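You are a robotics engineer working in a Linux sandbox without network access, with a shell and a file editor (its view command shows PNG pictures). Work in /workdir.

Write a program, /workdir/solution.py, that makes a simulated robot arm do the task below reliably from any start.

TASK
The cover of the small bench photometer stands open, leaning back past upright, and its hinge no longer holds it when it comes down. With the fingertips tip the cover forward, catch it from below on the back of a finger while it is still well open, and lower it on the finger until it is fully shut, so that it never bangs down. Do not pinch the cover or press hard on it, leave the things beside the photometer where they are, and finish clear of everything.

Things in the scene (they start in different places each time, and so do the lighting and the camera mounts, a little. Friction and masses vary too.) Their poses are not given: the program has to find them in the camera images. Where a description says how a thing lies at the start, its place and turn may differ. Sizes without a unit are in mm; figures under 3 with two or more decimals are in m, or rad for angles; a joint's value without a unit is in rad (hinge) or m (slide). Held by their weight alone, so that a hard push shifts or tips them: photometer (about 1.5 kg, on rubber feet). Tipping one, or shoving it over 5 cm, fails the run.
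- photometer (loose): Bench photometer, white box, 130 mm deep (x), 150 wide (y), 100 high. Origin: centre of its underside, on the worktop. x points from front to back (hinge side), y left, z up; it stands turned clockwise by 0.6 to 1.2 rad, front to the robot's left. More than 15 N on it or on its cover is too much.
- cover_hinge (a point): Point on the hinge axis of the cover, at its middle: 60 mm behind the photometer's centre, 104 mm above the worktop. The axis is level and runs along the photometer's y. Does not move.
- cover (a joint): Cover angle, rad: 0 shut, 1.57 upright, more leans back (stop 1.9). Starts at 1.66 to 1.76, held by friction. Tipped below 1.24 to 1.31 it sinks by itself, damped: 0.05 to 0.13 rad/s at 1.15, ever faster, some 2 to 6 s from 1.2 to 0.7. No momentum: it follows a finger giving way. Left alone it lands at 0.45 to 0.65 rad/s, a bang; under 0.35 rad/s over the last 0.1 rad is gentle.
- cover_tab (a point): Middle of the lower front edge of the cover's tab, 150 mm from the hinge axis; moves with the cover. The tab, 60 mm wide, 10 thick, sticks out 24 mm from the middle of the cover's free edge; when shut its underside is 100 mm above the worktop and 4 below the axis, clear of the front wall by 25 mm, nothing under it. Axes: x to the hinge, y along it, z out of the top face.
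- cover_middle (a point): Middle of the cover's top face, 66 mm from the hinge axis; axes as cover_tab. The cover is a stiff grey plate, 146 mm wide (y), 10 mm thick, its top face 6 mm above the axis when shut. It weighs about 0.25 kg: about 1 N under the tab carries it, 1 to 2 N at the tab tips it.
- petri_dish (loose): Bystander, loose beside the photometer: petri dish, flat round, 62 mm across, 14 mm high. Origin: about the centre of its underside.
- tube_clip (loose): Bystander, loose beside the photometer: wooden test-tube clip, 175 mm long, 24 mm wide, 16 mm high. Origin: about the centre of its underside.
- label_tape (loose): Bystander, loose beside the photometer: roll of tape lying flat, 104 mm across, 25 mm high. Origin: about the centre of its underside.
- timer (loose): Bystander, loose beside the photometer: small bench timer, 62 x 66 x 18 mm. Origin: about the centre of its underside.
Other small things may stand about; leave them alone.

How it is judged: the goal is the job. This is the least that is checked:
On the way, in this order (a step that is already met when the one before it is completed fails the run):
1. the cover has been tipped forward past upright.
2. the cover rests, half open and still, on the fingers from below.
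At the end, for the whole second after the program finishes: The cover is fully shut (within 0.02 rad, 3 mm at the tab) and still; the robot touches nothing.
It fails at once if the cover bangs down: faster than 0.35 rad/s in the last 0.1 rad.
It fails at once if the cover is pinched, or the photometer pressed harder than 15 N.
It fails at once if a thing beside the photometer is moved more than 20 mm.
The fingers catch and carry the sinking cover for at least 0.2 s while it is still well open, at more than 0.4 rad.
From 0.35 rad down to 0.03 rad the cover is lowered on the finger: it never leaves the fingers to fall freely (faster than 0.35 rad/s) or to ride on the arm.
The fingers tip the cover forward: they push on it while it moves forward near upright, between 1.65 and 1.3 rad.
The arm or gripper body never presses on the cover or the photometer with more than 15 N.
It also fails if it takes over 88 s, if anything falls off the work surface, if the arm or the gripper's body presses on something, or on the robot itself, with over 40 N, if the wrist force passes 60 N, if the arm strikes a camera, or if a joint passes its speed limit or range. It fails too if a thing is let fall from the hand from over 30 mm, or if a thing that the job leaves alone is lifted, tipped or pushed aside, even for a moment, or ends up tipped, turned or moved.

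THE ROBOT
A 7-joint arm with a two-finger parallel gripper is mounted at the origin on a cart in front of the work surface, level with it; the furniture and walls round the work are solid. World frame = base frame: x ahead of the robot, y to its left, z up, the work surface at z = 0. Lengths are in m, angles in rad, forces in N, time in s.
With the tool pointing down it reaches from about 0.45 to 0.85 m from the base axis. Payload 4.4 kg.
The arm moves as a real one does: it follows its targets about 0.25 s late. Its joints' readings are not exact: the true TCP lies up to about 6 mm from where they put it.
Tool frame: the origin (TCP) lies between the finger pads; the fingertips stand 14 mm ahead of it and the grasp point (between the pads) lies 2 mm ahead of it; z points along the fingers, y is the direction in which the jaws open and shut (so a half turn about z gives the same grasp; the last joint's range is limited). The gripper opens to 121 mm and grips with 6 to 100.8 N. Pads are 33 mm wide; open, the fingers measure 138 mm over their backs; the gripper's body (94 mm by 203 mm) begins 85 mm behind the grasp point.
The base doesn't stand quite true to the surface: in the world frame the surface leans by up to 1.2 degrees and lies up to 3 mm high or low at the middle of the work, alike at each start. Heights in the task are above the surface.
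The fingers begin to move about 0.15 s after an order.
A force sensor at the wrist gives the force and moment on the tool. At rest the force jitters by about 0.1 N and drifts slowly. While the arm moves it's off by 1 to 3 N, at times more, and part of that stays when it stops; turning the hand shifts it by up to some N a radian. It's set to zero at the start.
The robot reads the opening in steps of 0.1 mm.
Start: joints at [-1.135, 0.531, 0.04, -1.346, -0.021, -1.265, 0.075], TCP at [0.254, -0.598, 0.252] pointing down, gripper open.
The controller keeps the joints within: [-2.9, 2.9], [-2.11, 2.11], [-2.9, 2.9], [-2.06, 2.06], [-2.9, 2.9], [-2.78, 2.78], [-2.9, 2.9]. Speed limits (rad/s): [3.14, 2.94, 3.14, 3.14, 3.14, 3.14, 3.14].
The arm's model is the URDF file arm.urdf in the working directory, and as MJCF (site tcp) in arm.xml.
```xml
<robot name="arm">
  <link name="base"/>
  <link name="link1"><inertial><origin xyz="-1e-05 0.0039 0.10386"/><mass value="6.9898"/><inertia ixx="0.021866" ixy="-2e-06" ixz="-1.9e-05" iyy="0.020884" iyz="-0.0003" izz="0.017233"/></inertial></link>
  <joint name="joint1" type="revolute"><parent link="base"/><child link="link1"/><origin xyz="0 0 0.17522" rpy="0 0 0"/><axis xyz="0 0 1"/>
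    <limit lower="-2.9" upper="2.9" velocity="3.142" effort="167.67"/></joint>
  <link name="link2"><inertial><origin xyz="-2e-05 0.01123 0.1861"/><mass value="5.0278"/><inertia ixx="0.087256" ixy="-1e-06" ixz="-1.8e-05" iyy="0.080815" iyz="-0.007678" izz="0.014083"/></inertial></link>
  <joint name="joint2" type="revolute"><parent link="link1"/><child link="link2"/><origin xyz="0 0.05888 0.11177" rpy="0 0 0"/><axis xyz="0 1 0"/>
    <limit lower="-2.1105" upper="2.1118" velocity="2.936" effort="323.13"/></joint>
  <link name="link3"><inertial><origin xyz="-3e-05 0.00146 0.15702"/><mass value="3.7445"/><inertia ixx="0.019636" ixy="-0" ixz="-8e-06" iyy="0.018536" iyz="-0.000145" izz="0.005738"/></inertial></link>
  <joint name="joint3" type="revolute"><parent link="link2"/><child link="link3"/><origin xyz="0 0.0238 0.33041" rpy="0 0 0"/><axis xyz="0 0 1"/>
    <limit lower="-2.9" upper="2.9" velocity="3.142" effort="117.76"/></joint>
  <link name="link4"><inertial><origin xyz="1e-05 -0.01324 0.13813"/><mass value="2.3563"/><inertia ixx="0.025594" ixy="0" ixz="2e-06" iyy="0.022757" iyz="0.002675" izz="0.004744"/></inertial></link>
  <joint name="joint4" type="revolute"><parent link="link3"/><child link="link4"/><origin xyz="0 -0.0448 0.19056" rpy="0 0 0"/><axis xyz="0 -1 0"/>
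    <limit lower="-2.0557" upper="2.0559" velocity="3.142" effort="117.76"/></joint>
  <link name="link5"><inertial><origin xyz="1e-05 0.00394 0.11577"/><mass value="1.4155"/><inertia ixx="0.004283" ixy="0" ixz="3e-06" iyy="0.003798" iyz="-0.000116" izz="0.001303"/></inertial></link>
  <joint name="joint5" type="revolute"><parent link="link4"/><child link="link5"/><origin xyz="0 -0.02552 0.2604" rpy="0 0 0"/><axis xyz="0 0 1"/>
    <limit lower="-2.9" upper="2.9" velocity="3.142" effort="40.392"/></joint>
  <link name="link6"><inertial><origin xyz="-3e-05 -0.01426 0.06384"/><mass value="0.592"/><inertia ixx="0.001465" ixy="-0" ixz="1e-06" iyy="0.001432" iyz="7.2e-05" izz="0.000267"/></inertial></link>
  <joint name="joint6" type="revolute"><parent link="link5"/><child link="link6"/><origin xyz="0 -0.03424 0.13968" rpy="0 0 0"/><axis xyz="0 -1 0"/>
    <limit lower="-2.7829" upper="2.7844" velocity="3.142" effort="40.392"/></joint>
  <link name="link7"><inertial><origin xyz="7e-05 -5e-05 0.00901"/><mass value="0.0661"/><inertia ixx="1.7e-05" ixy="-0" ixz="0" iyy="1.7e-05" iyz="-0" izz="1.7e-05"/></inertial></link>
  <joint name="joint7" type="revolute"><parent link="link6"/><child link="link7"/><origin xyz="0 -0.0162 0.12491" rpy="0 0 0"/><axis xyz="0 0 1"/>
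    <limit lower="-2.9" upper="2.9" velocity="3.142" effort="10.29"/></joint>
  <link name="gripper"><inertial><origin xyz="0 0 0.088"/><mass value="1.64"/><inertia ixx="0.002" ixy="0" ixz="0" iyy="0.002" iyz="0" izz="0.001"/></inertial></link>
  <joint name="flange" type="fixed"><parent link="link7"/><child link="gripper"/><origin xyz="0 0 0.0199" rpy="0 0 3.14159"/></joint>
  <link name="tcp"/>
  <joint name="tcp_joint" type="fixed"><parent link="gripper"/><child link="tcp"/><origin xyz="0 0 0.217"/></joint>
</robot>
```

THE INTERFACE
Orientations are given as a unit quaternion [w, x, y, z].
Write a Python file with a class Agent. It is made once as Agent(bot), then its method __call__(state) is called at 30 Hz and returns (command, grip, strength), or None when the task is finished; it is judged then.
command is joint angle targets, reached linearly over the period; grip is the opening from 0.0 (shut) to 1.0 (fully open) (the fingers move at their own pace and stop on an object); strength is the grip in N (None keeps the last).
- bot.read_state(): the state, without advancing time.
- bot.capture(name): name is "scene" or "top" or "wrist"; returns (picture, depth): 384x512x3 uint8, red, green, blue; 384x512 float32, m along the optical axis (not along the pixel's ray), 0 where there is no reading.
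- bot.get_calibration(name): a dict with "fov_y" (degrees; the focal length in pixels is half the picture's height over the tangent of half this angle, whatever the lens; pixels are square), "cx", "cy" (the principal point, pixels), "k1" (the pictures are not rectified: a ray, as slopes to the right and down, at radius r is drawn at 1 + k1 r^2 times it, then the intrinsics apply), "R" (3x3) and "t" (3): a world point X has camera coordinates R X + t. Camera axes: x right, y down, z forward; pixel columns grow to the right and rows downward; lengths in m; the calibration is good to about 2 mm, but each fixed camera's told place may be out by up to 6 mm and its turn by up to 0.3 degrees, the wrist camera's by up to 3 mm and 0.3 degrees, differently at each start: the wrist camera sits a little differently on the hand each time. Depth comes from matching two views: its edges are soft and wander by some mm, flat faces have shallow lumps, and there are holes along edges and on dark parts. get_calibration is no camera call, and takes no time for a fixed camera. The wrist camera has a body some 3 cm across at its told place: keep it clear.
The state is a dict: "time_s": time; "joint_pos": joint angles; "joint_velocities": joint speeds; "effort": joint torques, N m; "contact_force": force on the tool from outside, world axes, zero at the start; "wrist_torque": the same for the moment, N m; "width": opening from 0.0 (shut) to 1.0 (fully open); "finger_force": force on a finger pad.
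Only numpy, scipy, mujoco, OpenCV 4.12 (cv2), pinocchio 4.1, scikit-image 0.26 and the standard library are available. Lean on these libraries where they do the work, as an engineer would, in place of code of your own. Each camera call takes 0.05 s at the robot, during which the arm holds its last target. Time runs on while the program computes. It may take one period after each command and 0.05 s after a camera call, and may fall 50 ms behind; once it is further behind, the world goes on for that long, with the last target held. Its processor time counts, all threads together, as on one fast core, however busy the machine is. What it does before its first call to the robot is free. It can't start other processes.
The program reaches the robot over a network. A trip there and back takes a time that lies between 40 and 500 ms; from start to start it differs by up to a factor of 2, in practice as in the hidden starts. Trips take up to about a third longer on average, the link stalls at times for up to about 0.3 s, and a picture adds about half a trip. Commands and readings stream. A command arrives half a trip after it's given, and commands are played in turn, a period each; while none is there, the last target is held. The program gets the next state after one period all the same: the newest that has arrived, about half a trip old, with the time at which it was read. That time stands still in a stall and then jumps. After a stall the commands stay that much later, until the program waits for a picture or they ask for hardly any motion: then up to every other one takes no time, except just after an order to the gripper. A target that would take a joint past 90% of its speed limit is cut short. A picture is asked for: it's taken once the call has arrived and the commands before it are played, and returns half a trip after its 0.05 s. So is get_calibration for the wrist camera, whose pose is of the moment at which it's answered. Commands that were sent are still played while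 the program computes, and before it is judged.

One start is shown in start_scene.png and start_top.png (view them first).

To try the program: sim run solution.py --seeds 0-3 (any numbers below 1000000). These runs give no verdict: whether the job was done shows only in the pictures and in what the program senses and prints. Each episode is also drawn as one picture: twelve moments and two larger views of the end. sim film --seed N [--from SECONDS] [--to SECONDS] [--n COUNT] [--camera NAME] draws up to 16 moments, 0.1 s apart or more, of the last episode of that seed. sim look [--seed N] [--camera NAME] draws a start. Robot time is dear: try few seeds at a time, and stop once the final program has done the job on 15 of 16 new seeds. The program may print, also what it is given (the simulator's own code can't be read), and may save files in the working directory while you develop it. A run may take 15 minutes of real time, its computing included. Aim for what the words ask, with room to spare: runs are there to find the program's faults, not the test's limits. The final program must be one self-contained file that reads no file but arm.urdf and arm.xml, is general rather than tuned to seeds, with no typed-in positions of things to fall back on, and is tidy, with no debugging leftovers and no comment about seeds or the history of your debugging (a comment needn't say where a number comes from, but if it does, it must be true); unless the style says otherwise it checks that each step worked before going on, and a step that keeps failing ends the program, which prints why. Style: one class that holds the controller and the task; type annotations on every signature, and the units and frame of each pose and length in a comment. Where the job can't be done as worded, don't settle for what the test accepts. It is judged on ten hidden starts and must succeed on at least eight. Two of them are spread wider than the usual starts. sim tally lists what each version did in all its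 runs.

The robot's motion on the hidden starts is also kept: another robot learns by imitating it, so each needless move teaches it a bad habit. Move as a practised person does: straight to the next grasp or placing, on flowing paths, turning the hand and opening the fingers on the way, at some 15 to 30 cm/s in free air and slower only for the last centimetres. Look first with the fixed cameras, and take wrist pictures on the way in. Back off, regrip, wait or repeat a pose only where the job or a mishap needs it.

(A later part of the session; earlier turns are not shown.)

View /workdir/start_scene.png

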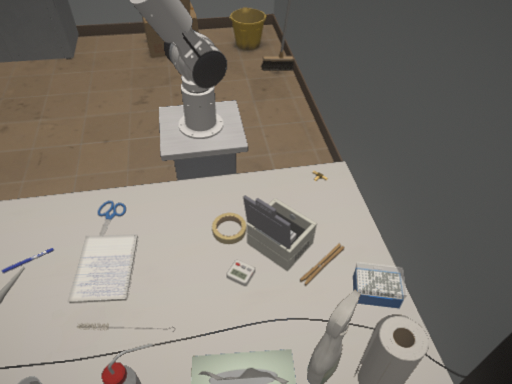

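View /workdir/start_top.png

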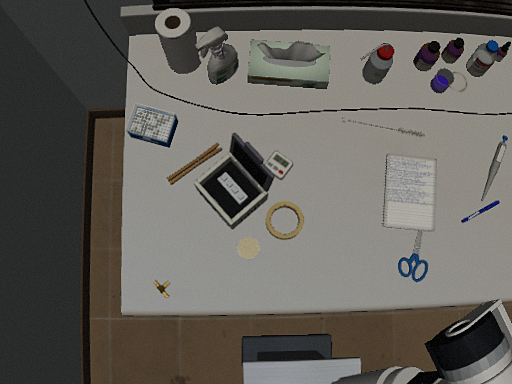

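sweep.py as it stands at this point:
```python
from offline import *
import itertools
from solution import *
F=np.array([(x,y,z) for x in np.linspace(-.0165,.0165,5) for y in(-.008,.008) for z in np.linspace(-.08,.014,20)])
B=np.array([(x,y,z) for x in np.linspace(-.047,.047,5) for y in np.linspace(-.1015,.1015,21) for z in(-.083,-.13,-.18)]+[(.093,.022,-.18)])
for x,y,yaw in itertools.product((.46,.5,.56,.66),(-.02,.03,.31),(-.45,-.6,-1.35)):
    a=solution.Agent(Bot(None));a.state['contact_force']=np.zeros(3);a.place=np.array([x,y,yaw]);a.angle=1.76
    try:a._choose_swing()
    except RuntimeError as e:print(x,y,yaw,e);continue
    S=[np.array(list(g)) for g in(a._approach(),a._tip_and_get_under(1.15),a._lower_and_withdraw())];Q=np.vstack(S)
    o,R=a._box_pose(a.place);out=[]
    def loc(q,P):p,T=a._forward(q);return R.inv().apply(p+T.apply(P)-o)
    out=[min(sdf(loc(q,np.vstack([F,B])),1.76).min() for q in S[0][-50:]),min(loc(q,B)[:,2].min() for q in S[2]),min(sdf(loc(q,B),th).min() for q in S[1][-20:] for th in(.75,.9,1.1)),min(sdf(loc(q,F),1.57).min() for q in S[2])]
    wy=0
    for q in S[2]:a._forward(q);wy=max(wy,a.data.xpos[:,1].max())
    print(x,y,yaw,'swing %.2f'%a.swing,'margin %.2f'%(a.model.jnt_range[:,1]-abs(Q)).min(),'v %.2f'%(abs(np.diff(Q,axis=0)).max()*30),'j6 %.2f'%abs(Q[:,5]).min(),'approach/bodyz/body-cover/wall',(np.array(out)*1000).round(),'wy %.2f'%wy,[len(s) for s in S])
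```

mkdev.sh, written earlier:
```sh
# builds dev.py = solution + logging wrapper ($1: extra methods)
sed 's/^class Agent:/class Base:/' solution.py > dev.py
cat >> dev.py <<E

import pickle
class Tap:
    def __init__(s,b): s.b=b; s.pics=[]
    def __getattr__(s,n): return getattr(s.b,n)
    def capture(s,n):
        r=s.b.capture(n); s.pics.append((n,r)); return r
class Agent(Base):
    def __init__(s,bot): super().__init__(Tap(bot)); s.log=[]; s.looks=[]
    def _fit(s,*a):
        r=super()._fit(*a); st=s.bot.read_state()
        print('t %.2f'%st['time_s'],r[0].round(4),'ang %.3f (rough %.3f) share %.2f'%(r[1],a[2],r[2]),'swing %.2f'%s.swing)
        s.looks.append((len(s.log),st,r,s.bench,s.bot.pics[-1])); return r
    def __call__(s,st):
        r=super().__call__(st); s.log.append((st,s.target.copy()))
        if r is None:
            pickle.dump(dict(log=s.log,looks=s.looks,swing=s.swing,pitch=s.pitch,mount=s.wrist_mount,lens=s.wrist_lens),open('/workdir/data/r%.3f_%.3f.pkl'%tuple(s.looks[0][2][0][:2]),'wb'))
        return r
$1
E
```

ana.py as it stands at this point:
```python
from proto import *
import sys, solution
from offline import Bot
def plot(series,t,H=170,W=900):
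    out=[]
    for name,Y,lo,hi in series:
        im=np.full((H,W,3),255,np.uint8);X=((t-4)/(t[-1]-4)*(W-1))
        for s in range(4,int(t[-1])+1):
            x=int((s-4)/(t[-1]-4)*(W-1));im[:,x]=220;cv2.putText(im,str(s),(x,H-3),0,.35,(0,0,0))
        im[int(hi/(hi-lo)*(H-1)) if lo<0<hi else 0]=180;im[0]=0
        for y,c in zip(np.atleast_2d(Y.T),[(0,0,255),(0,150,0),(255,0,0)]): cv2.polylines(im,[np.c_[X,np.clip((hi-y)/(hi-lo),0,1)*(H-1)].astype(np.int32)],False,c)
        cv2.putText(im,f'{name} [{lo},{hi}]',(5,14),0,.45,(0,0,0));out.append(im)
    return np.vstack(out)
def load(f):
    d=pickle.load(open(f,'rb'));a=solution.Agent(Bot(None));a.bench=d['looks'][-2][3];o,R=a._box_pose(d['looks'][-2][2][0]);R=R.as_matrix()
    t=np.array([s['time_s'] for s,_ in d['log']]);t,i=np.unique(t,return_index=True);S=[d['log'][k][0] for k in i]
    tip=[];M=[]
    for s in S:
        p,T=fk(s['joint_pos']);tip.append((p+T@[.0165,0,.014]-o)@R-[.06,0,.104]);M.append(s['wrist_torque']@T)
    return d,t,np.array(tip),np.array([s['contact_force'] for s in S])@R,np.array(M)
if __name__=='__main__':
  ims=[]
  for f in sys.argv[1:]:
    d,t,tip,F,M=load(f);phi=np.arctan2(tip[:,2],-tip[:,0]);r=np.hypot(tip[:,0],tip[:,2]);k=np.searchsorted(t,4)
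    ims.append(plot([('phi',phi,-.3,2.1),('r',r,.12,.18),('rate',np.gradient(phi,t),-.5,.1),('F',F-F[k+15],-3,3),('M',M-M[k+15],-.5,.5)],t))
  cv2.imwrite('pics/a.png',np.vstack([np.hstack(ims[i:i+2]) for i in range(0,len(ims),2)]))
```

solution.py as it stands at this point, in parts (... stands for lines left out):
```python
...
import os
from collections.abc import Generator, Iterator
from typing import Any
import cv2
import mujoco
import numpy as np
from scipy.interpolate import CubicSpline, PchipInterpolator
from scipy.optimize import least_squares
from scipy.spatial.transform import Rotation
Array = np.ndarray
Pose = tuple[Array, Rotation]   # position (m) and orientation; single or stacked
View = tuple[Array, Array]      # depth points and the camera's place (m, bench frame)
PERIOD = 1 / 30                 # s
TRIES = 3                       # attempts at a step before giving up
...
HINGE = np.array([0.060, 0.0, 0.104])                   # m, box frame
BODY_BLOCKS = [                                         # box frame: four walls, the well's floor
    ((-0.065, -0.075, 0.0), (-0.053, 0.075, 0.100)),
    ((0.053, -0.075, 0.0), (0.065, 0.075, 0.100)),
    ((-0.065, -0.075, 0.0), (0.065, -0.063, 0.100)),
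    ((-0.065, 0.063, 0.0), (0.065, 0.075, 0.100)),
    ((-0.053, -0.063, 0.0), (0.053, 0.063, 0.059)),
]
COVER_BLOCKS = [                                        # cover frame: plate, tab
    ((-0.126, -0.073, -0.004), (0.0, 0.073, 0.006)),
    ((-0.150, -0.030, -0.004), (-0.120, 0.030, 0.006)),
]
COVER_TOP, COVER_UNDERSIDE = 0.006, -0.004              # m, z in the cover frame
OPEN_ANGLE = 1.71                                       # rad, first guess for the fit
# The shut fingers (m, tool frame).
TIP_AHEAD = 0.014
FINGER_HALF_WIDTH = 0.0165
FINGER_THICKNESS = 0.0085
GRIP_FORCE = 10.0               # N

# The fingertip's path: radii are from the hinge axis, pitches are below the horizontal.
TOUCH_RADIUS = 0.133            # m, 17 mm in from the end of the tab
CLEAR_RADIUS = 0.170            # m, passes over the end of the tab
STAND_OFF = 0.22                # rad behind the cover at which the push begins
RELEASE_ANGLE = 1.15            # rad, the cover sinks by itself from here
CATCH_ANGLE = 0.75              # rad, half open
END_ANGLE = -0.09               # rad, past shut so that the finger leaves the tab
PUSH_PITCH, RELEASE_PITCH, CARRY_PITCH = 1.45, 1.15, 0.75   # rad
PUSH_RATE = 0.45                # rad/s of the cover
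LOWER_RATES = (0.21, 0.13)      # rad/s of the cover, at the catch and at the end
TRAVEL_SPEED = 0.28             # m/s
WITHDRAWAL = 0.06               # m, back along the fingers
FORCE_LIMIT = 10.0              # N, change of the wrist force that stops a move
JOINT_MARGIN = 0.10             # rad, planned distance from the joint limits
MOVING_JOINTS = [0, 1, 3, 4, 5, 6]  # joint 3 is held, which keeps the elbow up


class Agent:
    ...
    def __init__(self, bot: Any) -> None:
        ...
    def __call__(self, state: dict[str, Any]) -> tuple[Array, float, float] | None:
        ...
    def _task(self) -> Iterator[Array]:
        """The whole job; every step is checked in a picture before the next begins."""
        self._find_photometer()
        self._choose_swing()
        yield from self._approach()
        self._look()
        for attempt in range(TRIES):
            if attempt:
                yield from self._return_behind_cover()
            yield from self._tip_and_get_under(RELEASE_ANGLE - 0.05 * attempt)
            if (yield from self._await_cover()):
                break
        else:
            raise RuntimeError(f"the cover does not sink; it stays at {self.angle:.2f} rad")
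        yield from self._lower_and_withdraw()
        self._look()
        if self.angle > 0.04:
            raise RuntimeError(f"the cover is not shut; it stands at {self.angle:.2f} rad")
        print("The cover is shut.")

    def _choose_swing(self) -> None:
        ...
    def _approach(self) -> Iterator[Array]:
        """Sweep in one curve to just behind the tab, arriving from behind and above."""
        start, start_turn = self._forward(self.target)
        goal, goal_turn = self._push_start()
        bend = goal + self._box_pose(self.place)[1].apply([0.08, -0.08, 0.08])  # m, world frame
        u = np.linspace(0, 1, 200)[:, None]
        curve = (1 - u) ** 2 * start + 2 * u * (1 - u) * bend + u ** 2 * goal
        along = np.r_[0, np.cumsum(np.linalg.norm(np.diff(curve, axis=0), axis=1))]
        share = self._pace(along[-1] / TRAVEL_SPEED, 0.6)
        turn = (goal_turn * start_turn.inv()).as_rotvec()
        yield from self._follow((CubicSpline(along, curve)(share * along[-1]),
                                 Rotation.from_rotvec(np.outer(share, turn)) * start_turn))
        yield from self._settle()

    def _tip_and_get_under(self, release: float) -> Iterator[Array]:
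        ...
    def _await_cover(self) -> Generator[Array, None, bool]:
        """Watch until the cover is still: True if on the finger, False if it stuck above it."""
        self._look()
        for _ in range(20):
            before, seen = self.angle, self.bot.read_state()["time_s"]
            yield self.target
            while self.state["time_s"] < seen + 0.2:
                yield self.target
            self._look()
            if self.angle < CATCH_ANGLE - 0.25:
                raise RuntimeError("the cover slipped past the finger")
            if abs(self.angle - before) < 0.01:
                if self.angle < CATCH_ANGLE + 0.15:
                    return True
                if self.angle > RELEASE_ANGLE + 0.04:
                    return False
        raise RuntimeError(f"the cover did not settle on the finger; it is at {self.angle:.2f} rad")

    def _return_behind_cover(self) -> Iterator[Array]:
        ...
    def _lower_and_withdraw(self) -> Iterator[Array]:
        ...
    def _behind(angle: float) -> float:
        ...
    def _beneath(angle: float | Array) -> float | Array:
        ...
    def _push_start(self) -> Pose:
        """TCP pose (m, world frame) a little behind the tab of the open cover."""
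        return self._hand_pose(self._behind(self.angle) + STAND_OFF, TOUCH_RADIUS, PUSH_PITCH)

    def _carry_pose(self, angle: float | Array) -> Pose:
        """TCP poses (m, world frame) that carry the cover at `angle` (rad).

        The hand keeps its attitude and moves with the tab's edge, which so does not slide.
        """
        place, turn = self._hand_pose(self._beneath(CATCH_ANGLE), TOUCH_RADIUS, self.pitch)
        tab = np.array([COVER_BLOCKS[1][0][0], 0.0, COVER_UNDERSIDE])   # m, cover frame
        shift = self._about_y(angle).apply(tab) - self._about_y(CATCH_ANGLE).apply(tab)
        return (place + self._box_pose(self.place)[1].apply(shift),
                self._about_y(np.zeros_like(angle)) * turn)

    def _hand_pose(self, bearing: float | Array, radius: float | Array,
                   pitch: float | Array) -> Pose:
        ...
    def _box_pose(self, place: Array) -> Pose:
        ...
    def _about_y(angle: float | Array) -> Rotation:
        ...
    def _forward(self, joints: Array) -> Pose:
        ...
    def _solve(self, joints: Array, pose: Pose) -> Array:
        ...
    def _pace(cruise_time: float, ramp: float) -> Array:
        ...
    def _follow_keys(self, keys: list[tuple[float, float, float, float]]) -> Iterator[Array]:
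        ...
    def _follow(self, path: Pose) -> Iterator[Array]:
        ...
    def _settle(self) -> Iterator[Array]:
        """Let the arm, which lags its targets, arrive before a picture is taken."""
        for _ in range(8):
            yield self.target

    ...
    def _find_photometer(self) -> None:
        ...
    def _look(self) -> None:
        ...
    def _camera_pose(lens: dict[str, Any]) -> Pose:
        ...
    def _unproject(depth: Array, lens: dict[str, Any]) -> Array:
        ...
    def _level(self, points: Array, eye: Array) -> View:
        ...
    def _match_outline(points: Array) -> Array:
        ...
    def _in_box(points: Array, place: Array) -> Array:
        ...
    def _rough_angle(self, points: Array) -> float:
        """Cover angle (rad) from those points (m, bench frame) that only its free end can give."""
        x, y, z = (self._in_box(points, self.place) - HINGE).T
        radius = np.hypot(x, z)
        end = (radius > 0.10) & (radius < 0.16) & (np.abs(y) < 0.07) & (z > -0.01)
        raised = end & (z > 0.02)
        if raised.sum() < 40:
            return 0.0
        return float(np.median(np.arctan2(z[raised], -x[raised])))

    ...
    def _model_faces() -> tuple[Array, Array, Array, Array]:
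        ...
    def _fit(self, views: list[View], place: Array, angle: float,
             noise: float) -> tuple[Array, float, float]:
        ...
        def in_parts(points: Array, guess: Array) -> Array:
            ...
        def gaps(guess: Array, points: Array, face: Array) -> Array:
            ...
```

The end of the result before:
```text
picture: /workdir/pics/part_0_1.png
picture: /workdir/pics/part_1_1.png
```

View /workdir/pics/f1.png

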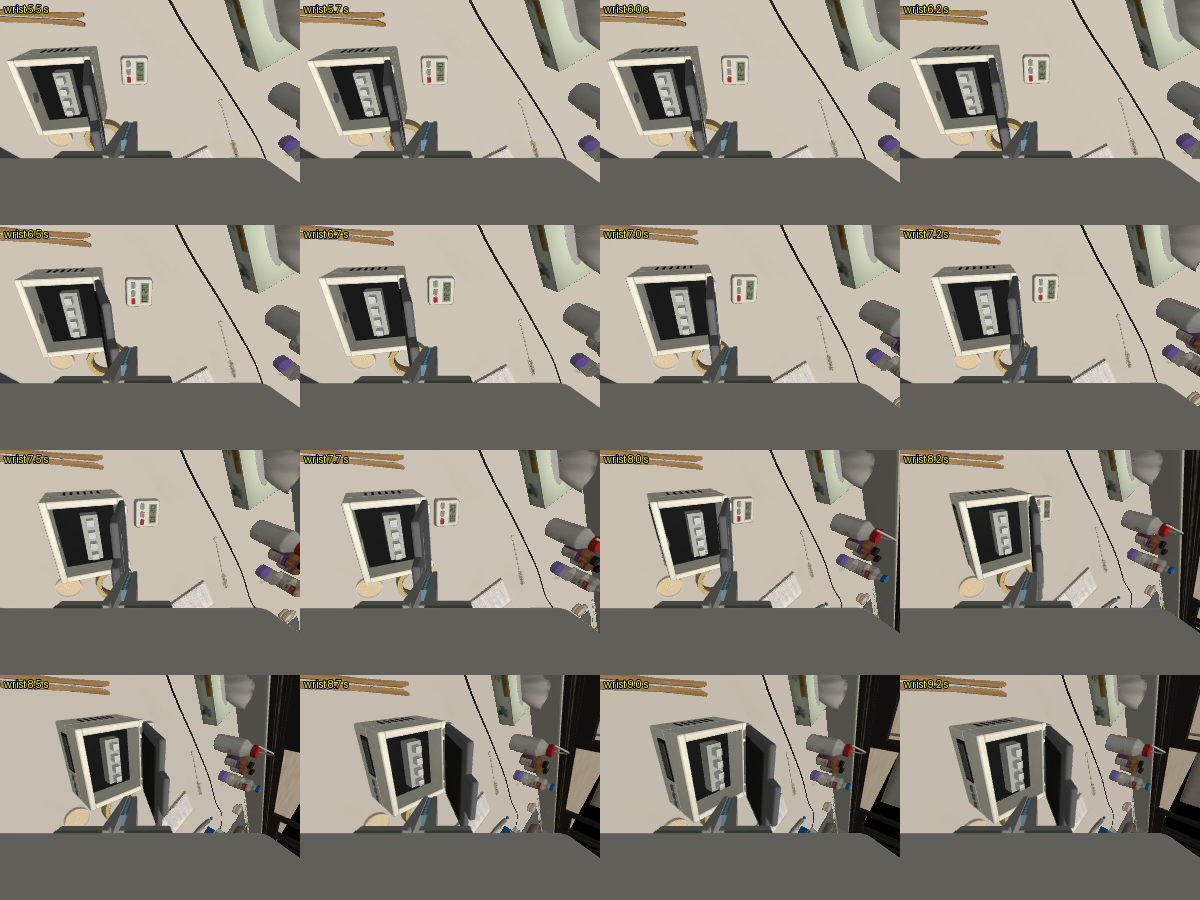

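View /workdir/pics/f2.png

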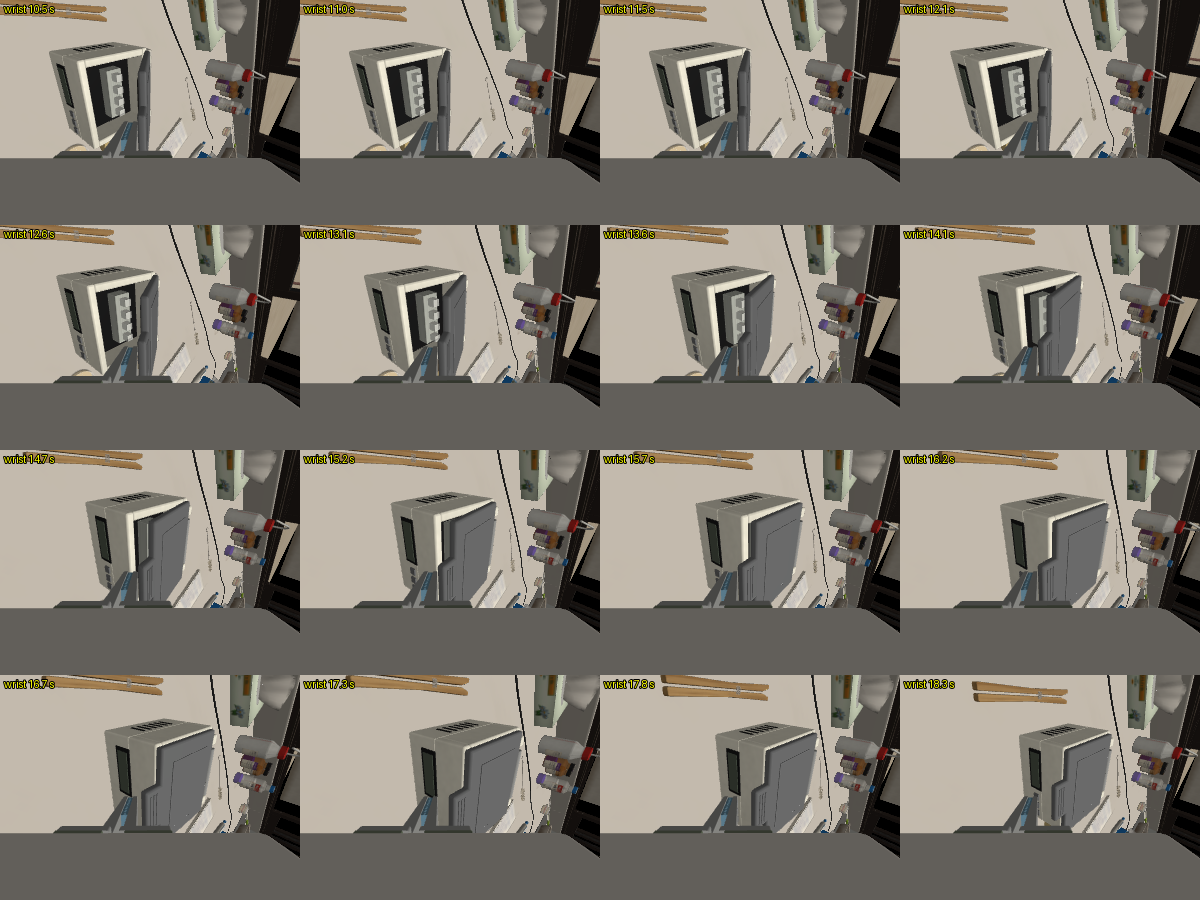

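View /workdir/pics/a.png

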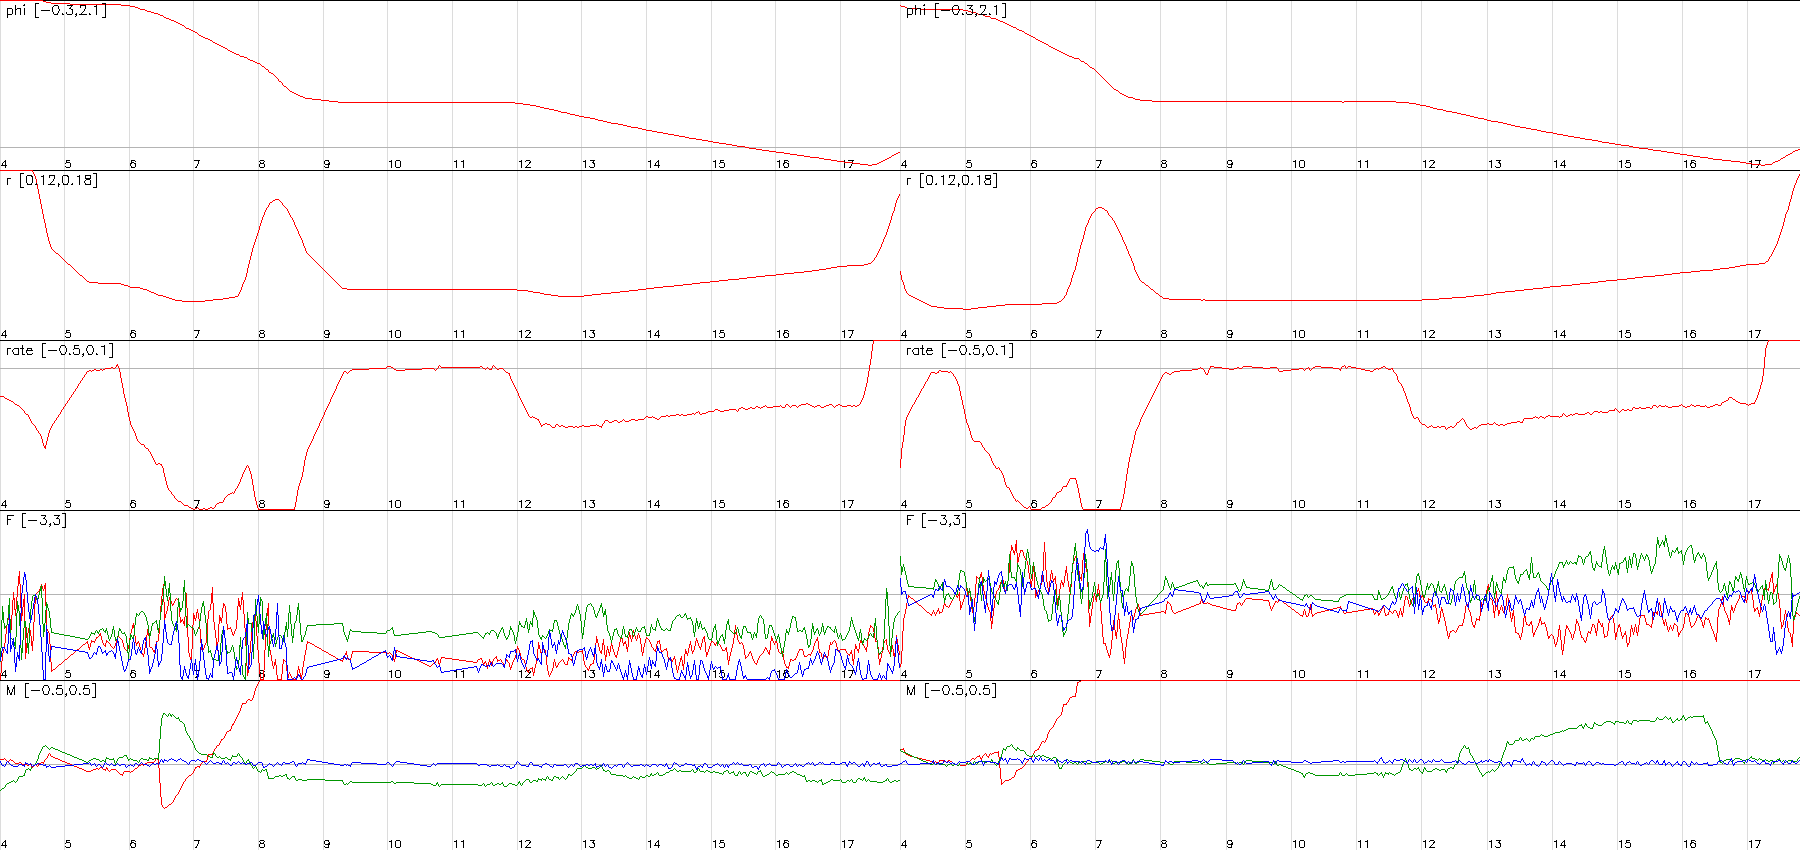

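```bash
cd /workdir; python - <<'E'
s=open('solution.py').read()
s=s.replace("TOUCH_RADIUS = 0.133            # m, 17 mm in from the end of the tab","TOUCH_RADIUS = 0.131            # m, 19 mm in from the end of the tab")
s=s.replace("WITHDRAWAL = 0.06 ","EASING = 0.003                  # m, back along the fingers while the cover is lowered\nWITHDRAWAL = 0.06 ")
s=s.replace("""        The hand keeps its attitude and moves with the tab's edge, which so does not slide.
""","""        The hand keeps its attitude and moves with the tab's edge, easing out a little on
        the way so that friction cannot wedge the tab against the sloping finger.
""")
s=s.replace("""        return (place + self._box_pose(self.place)[1].apply(shift),
""","""        eased = np.multiply.outer(1 - angle / CATCH_ANGLE, turn.apply([0, 0, EASING]))
        return (place + self._box_pose(self.place)[1].apply(shift) - eased,
""")
s=s.replace("seen + 0.2:","seen + 0.3:").replace("self.angle > 0.04","self.angle > 0.03")
open('solution.py','w').write(s)
E
rm data/r*.pkl
sh mkdev.sh "    def _choose_swing(s): s.swing=0.95; s.pitch=0.93"; sim run dev.py --seeds 3
sh mkdev.sh "    def _tip_and_get_under(s,r): return super()._tip_and_get_under(1.38 if r==RELEASE_ANGLE else r)"; sim run dev.py --seeds 5; python ana.py data/r*.pkl;  sim film --seed 3 --from 5 --to 18.3 --n 16 --camera wrist;  cp pics/$(ls -t pics | head -1) pics/f2.png
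```

View /workdir/pics/a.png

View /workdir/pics/f2.png

```text
seed 3: ran (18.83 s)
  peaks (forces smoothed over 0.04 s; joint_speed as a share of its limit): {'wrist_N': 4.46, 'joint_speed': 0.2}
  printed:
    t 1.07 [ 0.5208  0.1249 -0.8506] ang 1.642 (rough 1.710) share 0.86 swing 0.00
    t 5.01 [ 0.5153  0.1311 -0.8433] ang 1.663 (rough 1.636) share 0.82 swing 0.95
    t 8.74 [ 0.5173  0.1274 -0.8526] ang 0.959 (rough 0.972) share 0.85 swing 0.95
    t 9.58 [ 0.5163  0.1282 -0.8511] ang 0.777 (rough 0.798) share 0.82 swing 0.95
    t 10.37 [ 0.5164  0.1283 -0.8508] ang 0.776 (rough 0.804) share 0.82 swing 0.95
    t 17.41 [ 0.5192  0.1296 -0.8549] ang 0.006 (rough 0.000) share 0.99 swing 0.95
    The cover is shut.
seed 3 drawn, picture: /workdir/pics/film_12_3.png
1 run
seed 5: ran (27.98 s)
  peaks (forces smoothed over 0.04 s; joint_speed as a share of its limit): {'wrist_N': 3.25, 'joint_speed': 0.29}
  printed:
    t 1.27 [ 0.5173  0.2602 -1.0164] ang 1.722 (rough 1.710) share 0.85 swing 0.00
    t 5.63 [ 0.5172  0.2613 -1.0215] ang 1.711 (rough 1.717) share 0.77 swing 0.00
    t 9.06 [ 0.5186  0.2546 -1.0348] ang 1.347 (rough 1.374) share 0.86 swing 0.00
    t 9.92 [ 0.5176  0.2551 -1.0337] ang 1.346 (rough 1.317) share 0.86 swing 0.00
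    t 15.09 [ 0.5188  0.2542 -1.034 ] ang 0.969 (rough 0.958) share 0.81 swing 0.00
    t 15.93 [ 0.5182  0.2552 -1.0245] ang 0.786 (rough 0.777) share 0.76 swing 0.00
    t 16.78 [ 0.5182  0.255  -1.0289] ang 0.752 (rough 0.774) share 0.76 swing 0.00
    t 17.65 [ 0.5181  0.255  -1.0253] ang 0.771 (rough 0.772) share 0.74 swing 0.00
    t 18.49 [ 0.5184  0.255  -1.0265] ang 0.754 (rough 0.773) share 0.75 swing 0.00
    t 19.38 [ 0.5183  0.255  -1.0266] ang 0.750 (rough 0.772) share 0.75 swing 0.00
    t 26.52 [ 0.5187  0.2557 -1.0306] ang 0.012 (rough 0.000) share 0.97 swing 0.00
    The cover is shut.
seed 5 drawn, picture: /workdir/pics/film_13_5.png
1 run
picture: /workdir/pics/part_2_3.png
```

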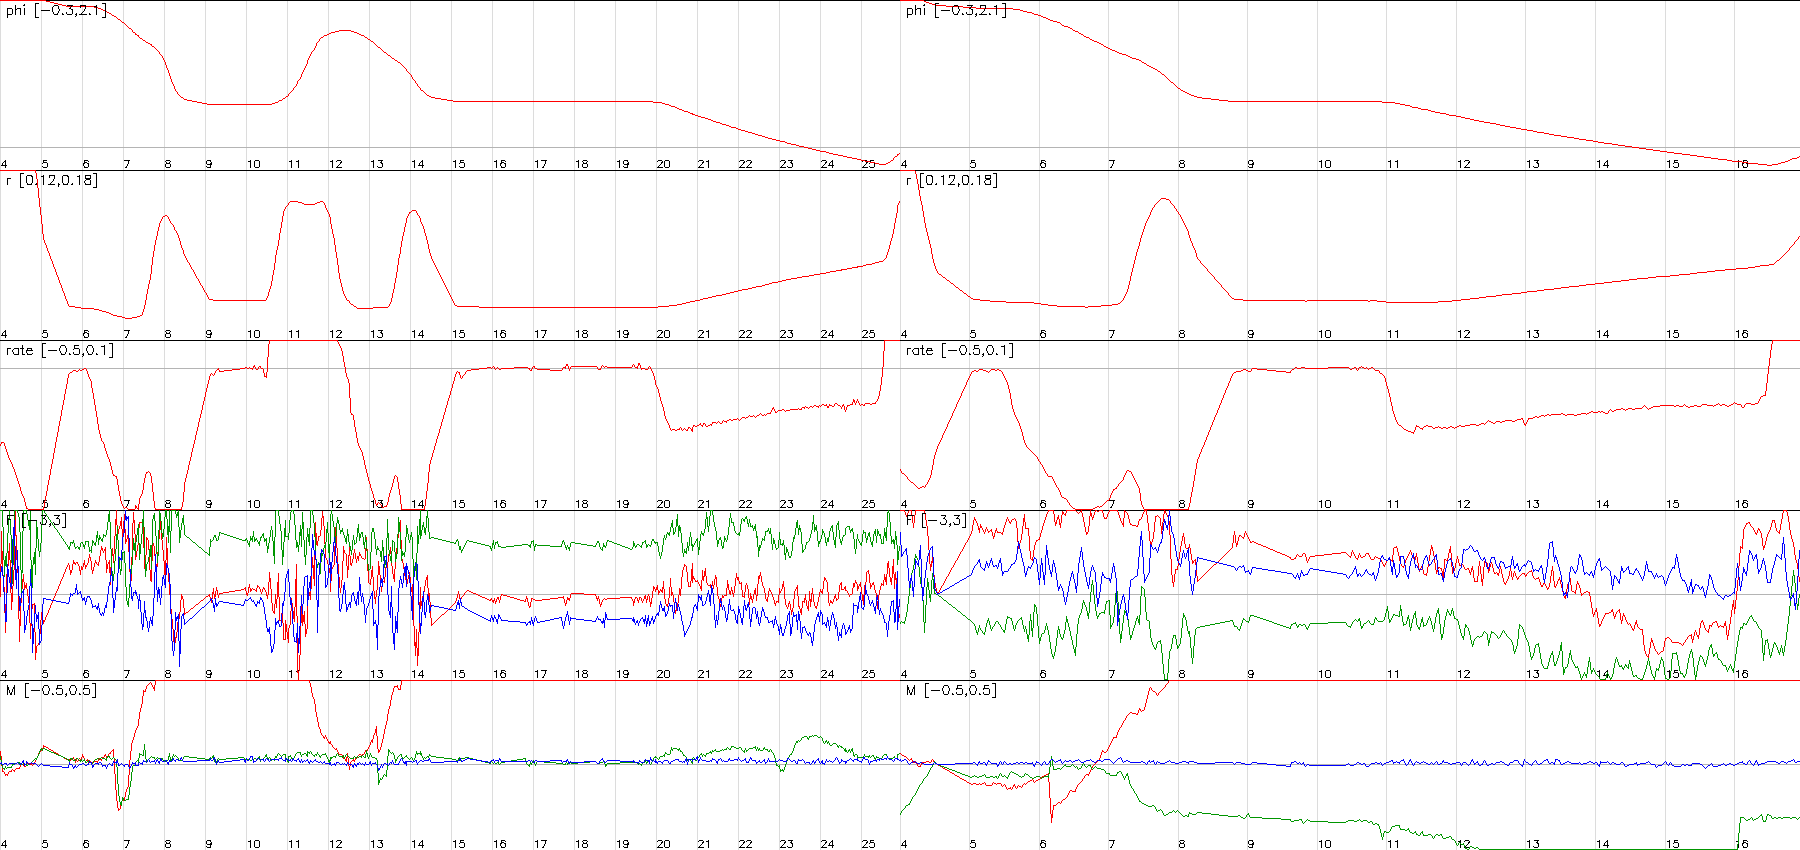

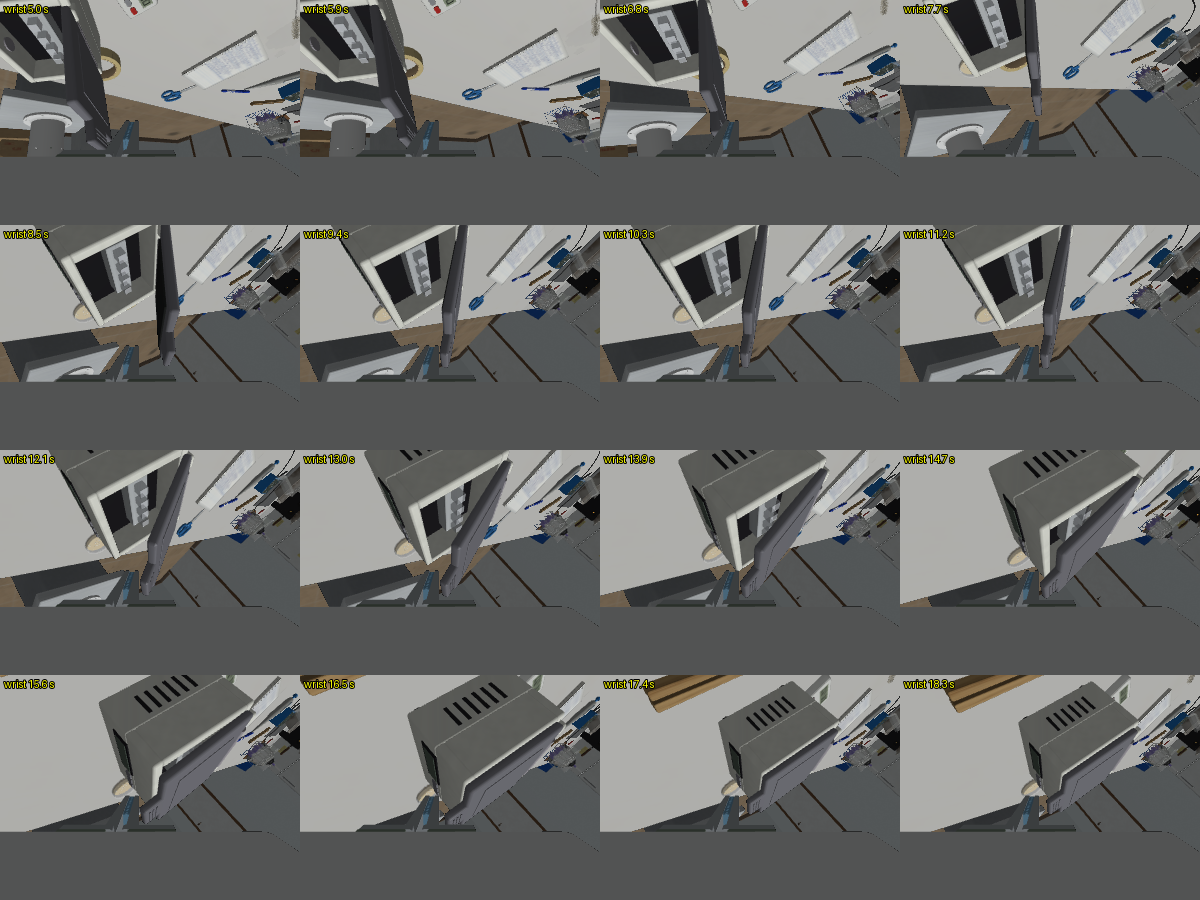

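```bash
cd /workdir; python - <<'E'
s=open('solution.py').read()
def rep(a,b):
    global s
    assert a in s,a
    s=s.replace(a,b)
rep("""            if abs(self.angle - before) < 0.01:
                if self.angle < CATCH_ANGLE + 0.15:
                    return True
                if self.angle > RELEASE_ANGLE + 0.04:
                    return False
""","""            sunk = abs(before - self.angle)     # rad; a free cover near the finger sinks over 0.1
            if self.angle < CATCH_ANGLE + 0.12 and sunk < 0.035:
                print(f"The cover rests on the finger at {self.angle:.2f} rad.")
                return True
            if self.angle > RELEASE_ANGLE + 0.04 and sunk < 0.01:
                return False
""")
rep("TOUCH_RADIUS = 0.131            # m, 19 mm","TOUCH_RADIUS = 0.130            # m, 20 mm")
rep("EASING = 0.003                  # m, back along the fingers while the cover is lowered","EASING = 0.005                  # m that the finger slides out while it lowers the cover")
rep("""        eased = np.multiply.outer(1 - angle / CATCH_ANGLE, turn.apply([0, 0, EASING]))
        return (place + self._box_pose(self.place)[1].apply(shift) - eased,
""","""        shift -= np.multiply.outer(1 - angle / CATCH_ANGLE,
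                                   self._about_y(self.pitch).apply([EASING, 0, 0]))
        return (place + self._box_pose(self.place)[1].apply(shift),
""")
rep("TRAVEL_SPEED, 0.6)","TRAVEL_SPEED, 0.8)")
rep("for _ in range(8):","for _ in range(10):")
rep('print("The cover is shut.")','print(f"The cover is shut (seen at {self.angle:.3f} rad).")')
rep("""        end = (radius > 0.10) & (radius < 0.16) & (np.abs(y) < 0.07) & (z > -0.01)
        raised = end & (z > 0.02)
""","""        raised = (radius > 0.10) & (radius < 0.16) & (np.abs(y) < 0.07) & (z > 0.02)
""")
rep('''"""Cover angle (rad) from those points (m, bench frame) that only its free end can give."""''','''"""Bearing (rad) of the cover's free end among points (m, bench frame); 0 if it is low."""''')
open('solution.py','w').write(s)
E
OMP_NUM_THREADS=1 python sweep.py | awk '$5>0.8 || /reach/ || NR>33'; rm data/r*.pkl; sed -i "s/('M',M-M\[k+15\],-.5,.5)/('M',M-M[np.searchsorted(t,d['looks'][-2][1]['time_s'])+3],-.5,.5)/; s/F-F\[k+15\]/F-F[np.searchsorted(t,d['looks'][-2][1]['time_s'])+3]/" ana.py
sh mkdev.sh; sim run dev.py --seeds 10-13; python ana.py data/r*.pkl; ls data/r*
```

View /workdir/pics/a.png

```text
0.46 -0.02 -0.45 swing 1.10 margin 0.12 v 0.73 j6 1.27 approach/bodyz/body-cover/wall [ 4. 28. 28. 11.] wy 0.41 [101, 106, 199]
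0.46 -0.02 -0.6 swing 0.95 margin 0.13 v 0.70 j6 1.27 approach/bodyz/body-cover/wall [18. 34. 39. 12.] wy 0.41 [99, 106, 199]
0.46 0.03 -0.45 swing 1.00 margin 0.14 v 0.71 j6 1.27 approach/bodyz/body-cover/wall [11. 32. 35. 11.] wy 0.45 [106, 106, 199]
0.5 -0.02 -0.45 swing 1.00 margin 0.12 v 0.70 j6 1.27 approach/bodyz/body-cover/wall [12. 32. 35. 11.] wy 0.40 [104, 106, 199]
0.5 -0.02 -0.6 swing 0.85 margin 0.13 v 0.70 j6 1.27 approach/bodyz/body-cover/wall [18. 37. 47. 12.] wy 0.40 [101, 106, 199]
0.5 0.03 -0.45 swing 0.90 margin 0.13 v 0.68 j6 1.27 approach/bodyz/body-cover/wall [18. 36. 43. 12.] wy 0.44 [108, 106, 199]
0.56 -0.02 -0.45 swing 0.85 margin 0.11 v 0.76 j6 1.27 approach/bodyz/body-cover/wall [18. 37. 47. 12.] wy 0.39 [107, 106, 199]
0.66 0.31 -0.45 swing 0.00 margin 0.11 v 1.25 j6 0.86 approach/bodyz/body-cover/wall [18. 61. 76. 13.] wy 0.48 [142, 106, 199]
0.66 0.31 -0.6 swing 0.00 margin 0.28 v 1.01 j6 0.97 approach/bodyz/body-cover/wall [18. 61. 76. 13.] wy 0.53 [139, 106, 199]
0.66 0.31 -1.35 swing 0.00 margin 0.33 v 0.62 j6 1.15 approach/bodyz/body-cover/wall [18. 61. 76. 13.] wy 0.71 [130, 106, 199]
seed 10: ran (18.18 s)
  peaks (forces smoothed over 0.04 s; joint_speed as a share of its limit): {'wrist_N': 1.45, 'joint_speed': 0.24}
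  printed:
    t 0.81 [ 0.5471  0.0881 -1.1067] ang 1.683 (rough 1.710) share 0.84 swing 0.00
    t 4.70 [ 0.5367  0.0842 -1.0995] ang 1.678 (rough 1.686) share 0.77 swing 0.05
    t 8.43 [ 0.5377  0.0781 -1.1051] ang 0.900 (rough 0.921) share 0.81 swing 0.05
    t 9.08 [ 0.5372  0.0788 -1.106 ] ang 0.722 (rough 0.739) share 0.77 swing 0.05
    t 9.78 [ 0.5374  0.0787 -1.1074] ang 0.723 (rough 0.744) share 0.77 swing 0.05
    The cover rests on the finger at 0.72 rad.
    t 16.78 [ 0.5382  0.0794 -1.109 ] ang 0.005 (rough 0.000) share 0.96 swing 0.05
    The cover is shut (seen at 0.005 rad).
seed 11: ran (19.23 s)
  peaks (forces smoothed over 0.04 s; joint_speed as a share of its limit): {'wrist_N': 1.31, 'joint_speed': 0.23}
  printed:
    t 0.77 [ 0.5172  0.0728 -1.1643] ang 1.754 (rough 1.710) share 0.85 swing 0.00
    t 4.50 [ 0.5186  0.0726 -1.1727] ang 1.694 (rough 1.772) share 0.71 swing 0.05
    t 8.25 [ 0.5209  0.0661 -1.1837] ang 0.981 (rough 1.007) share 0.83 swing 0.05
    t 8.89 [ 0.5199  0.0664 -1.1819] ang 0.848 (rough 0.834) share 0.81 swing 0.05
    t 9.55 [ 0.5203  0.0667 -1.1811] ang 0.778 (rough 0.746) share 0.74 swing 0.05
    t 10.22 [ 0.5204  0.0667 -1.1821] ang 0.729 (rough 0.747) share 0.78 swing 0.05
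    t 10.87 [ 0.5204  0.0667 -1.1832] ang 0.725 (rough 0.746) share 0.76 swing 0.05
    The cover rests on the finger at 0.73 rad.
    t 17.84 [ 0.5217  0.0671 -1.1857] ang 0.013 (rough 0.000) share 0.97 swing 0.05
    The cover is shut (seen at 0.013 rad).
seed 12: ran (18.57 s)
  peaks (forces smoothed over 0.04 s; joint_speed as a share of its limit): {'wrist_N': 1.26, 'joint_speed': 0.24}
  printed:
    t 0.85 [ 0.6341  0.0851 -1.1024] ang 1.697 (rough 1.710) share 0.84 swing 0.00
    t 4.92 [ 0.6282  0.0875 -1.0872] ang 1.714 (rough 1.696) share 0.76 swing 0.00
    t 8.74 [ 0.6252  0.084  -1.096 ] ang 0.964 (rough 0.961) share 0.81 swing 0.00
    t 9.45 [ 0.6254  0.0847 -1.0921] ang 0.748 (rough 0.765) share 0.75 swing 0.00
    t 10.14 [ 0.6253  0.0847 -1.0945] ang 0.747 (rough 0.768) share 0.76 swing 0.00
    The cover rests on the finger at 0.75 rad.
    t 17.17 [ 0.6265  0.0852 -1.0915] ang -0.000 (rough 0.000) share 0.95 swing 0.00
    The cover is shut (seen at -0.000 rad).
seed 13: ran (18.98 s)
  peaks (forces smoothed over 0.04 s; joint_speed as a share of its limit): {'wrist_N': 1.31, 'joint_speed': 0.2}
  printed:
    t 0.88 [ 0.6086  0.243  -1.02  ] ang 1.699 (rough 1.710) share 0.85 swing 0.00
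    t 5.42 [ 0.6035  0.2329 -1.0172] ang 1.682 (rough 1.740) share 0.68 swing 0.00
    t 9.16 [ 0.6055  0.2302 -1.0514] ang 1.001 (rough 1.008) share 0.80 swing 0.00
    t 9.87 [ 0.6046  0.2317 -1.0446] ang 0.817 (rough 0.801) share 0.76 swing 0.00
    t 10.55 [ 0.6046  0.2316 -1.0414] ang 0.785 (rough 0.764) share 0.70 swing 0.00
    The cover rests on the finger at 0.79 rad.
    t 17.57 [ 0.6071  0.2339 -1.0468] ang 0.007 (rough 0.000) share 0.93 swing 0.00
    The cover is shut (seen at 0.007 rad).
seed 10 drawn, picture: /workdir/pics/film_17_10.png
seed 11 drawn, picture: /workdir/pics/film_17_11.png
seed 12 drawn, picture: /workdir/pics/film_17_12.png
seed 13 drawn, picture: /workdir/pics/film_17_13.png
4 run
data/r0.517_0.073.pkl
data/r0.547_0.088.pkl
data/r0.609_0.243.pkl
data/r0.634_0.085.pkl
```

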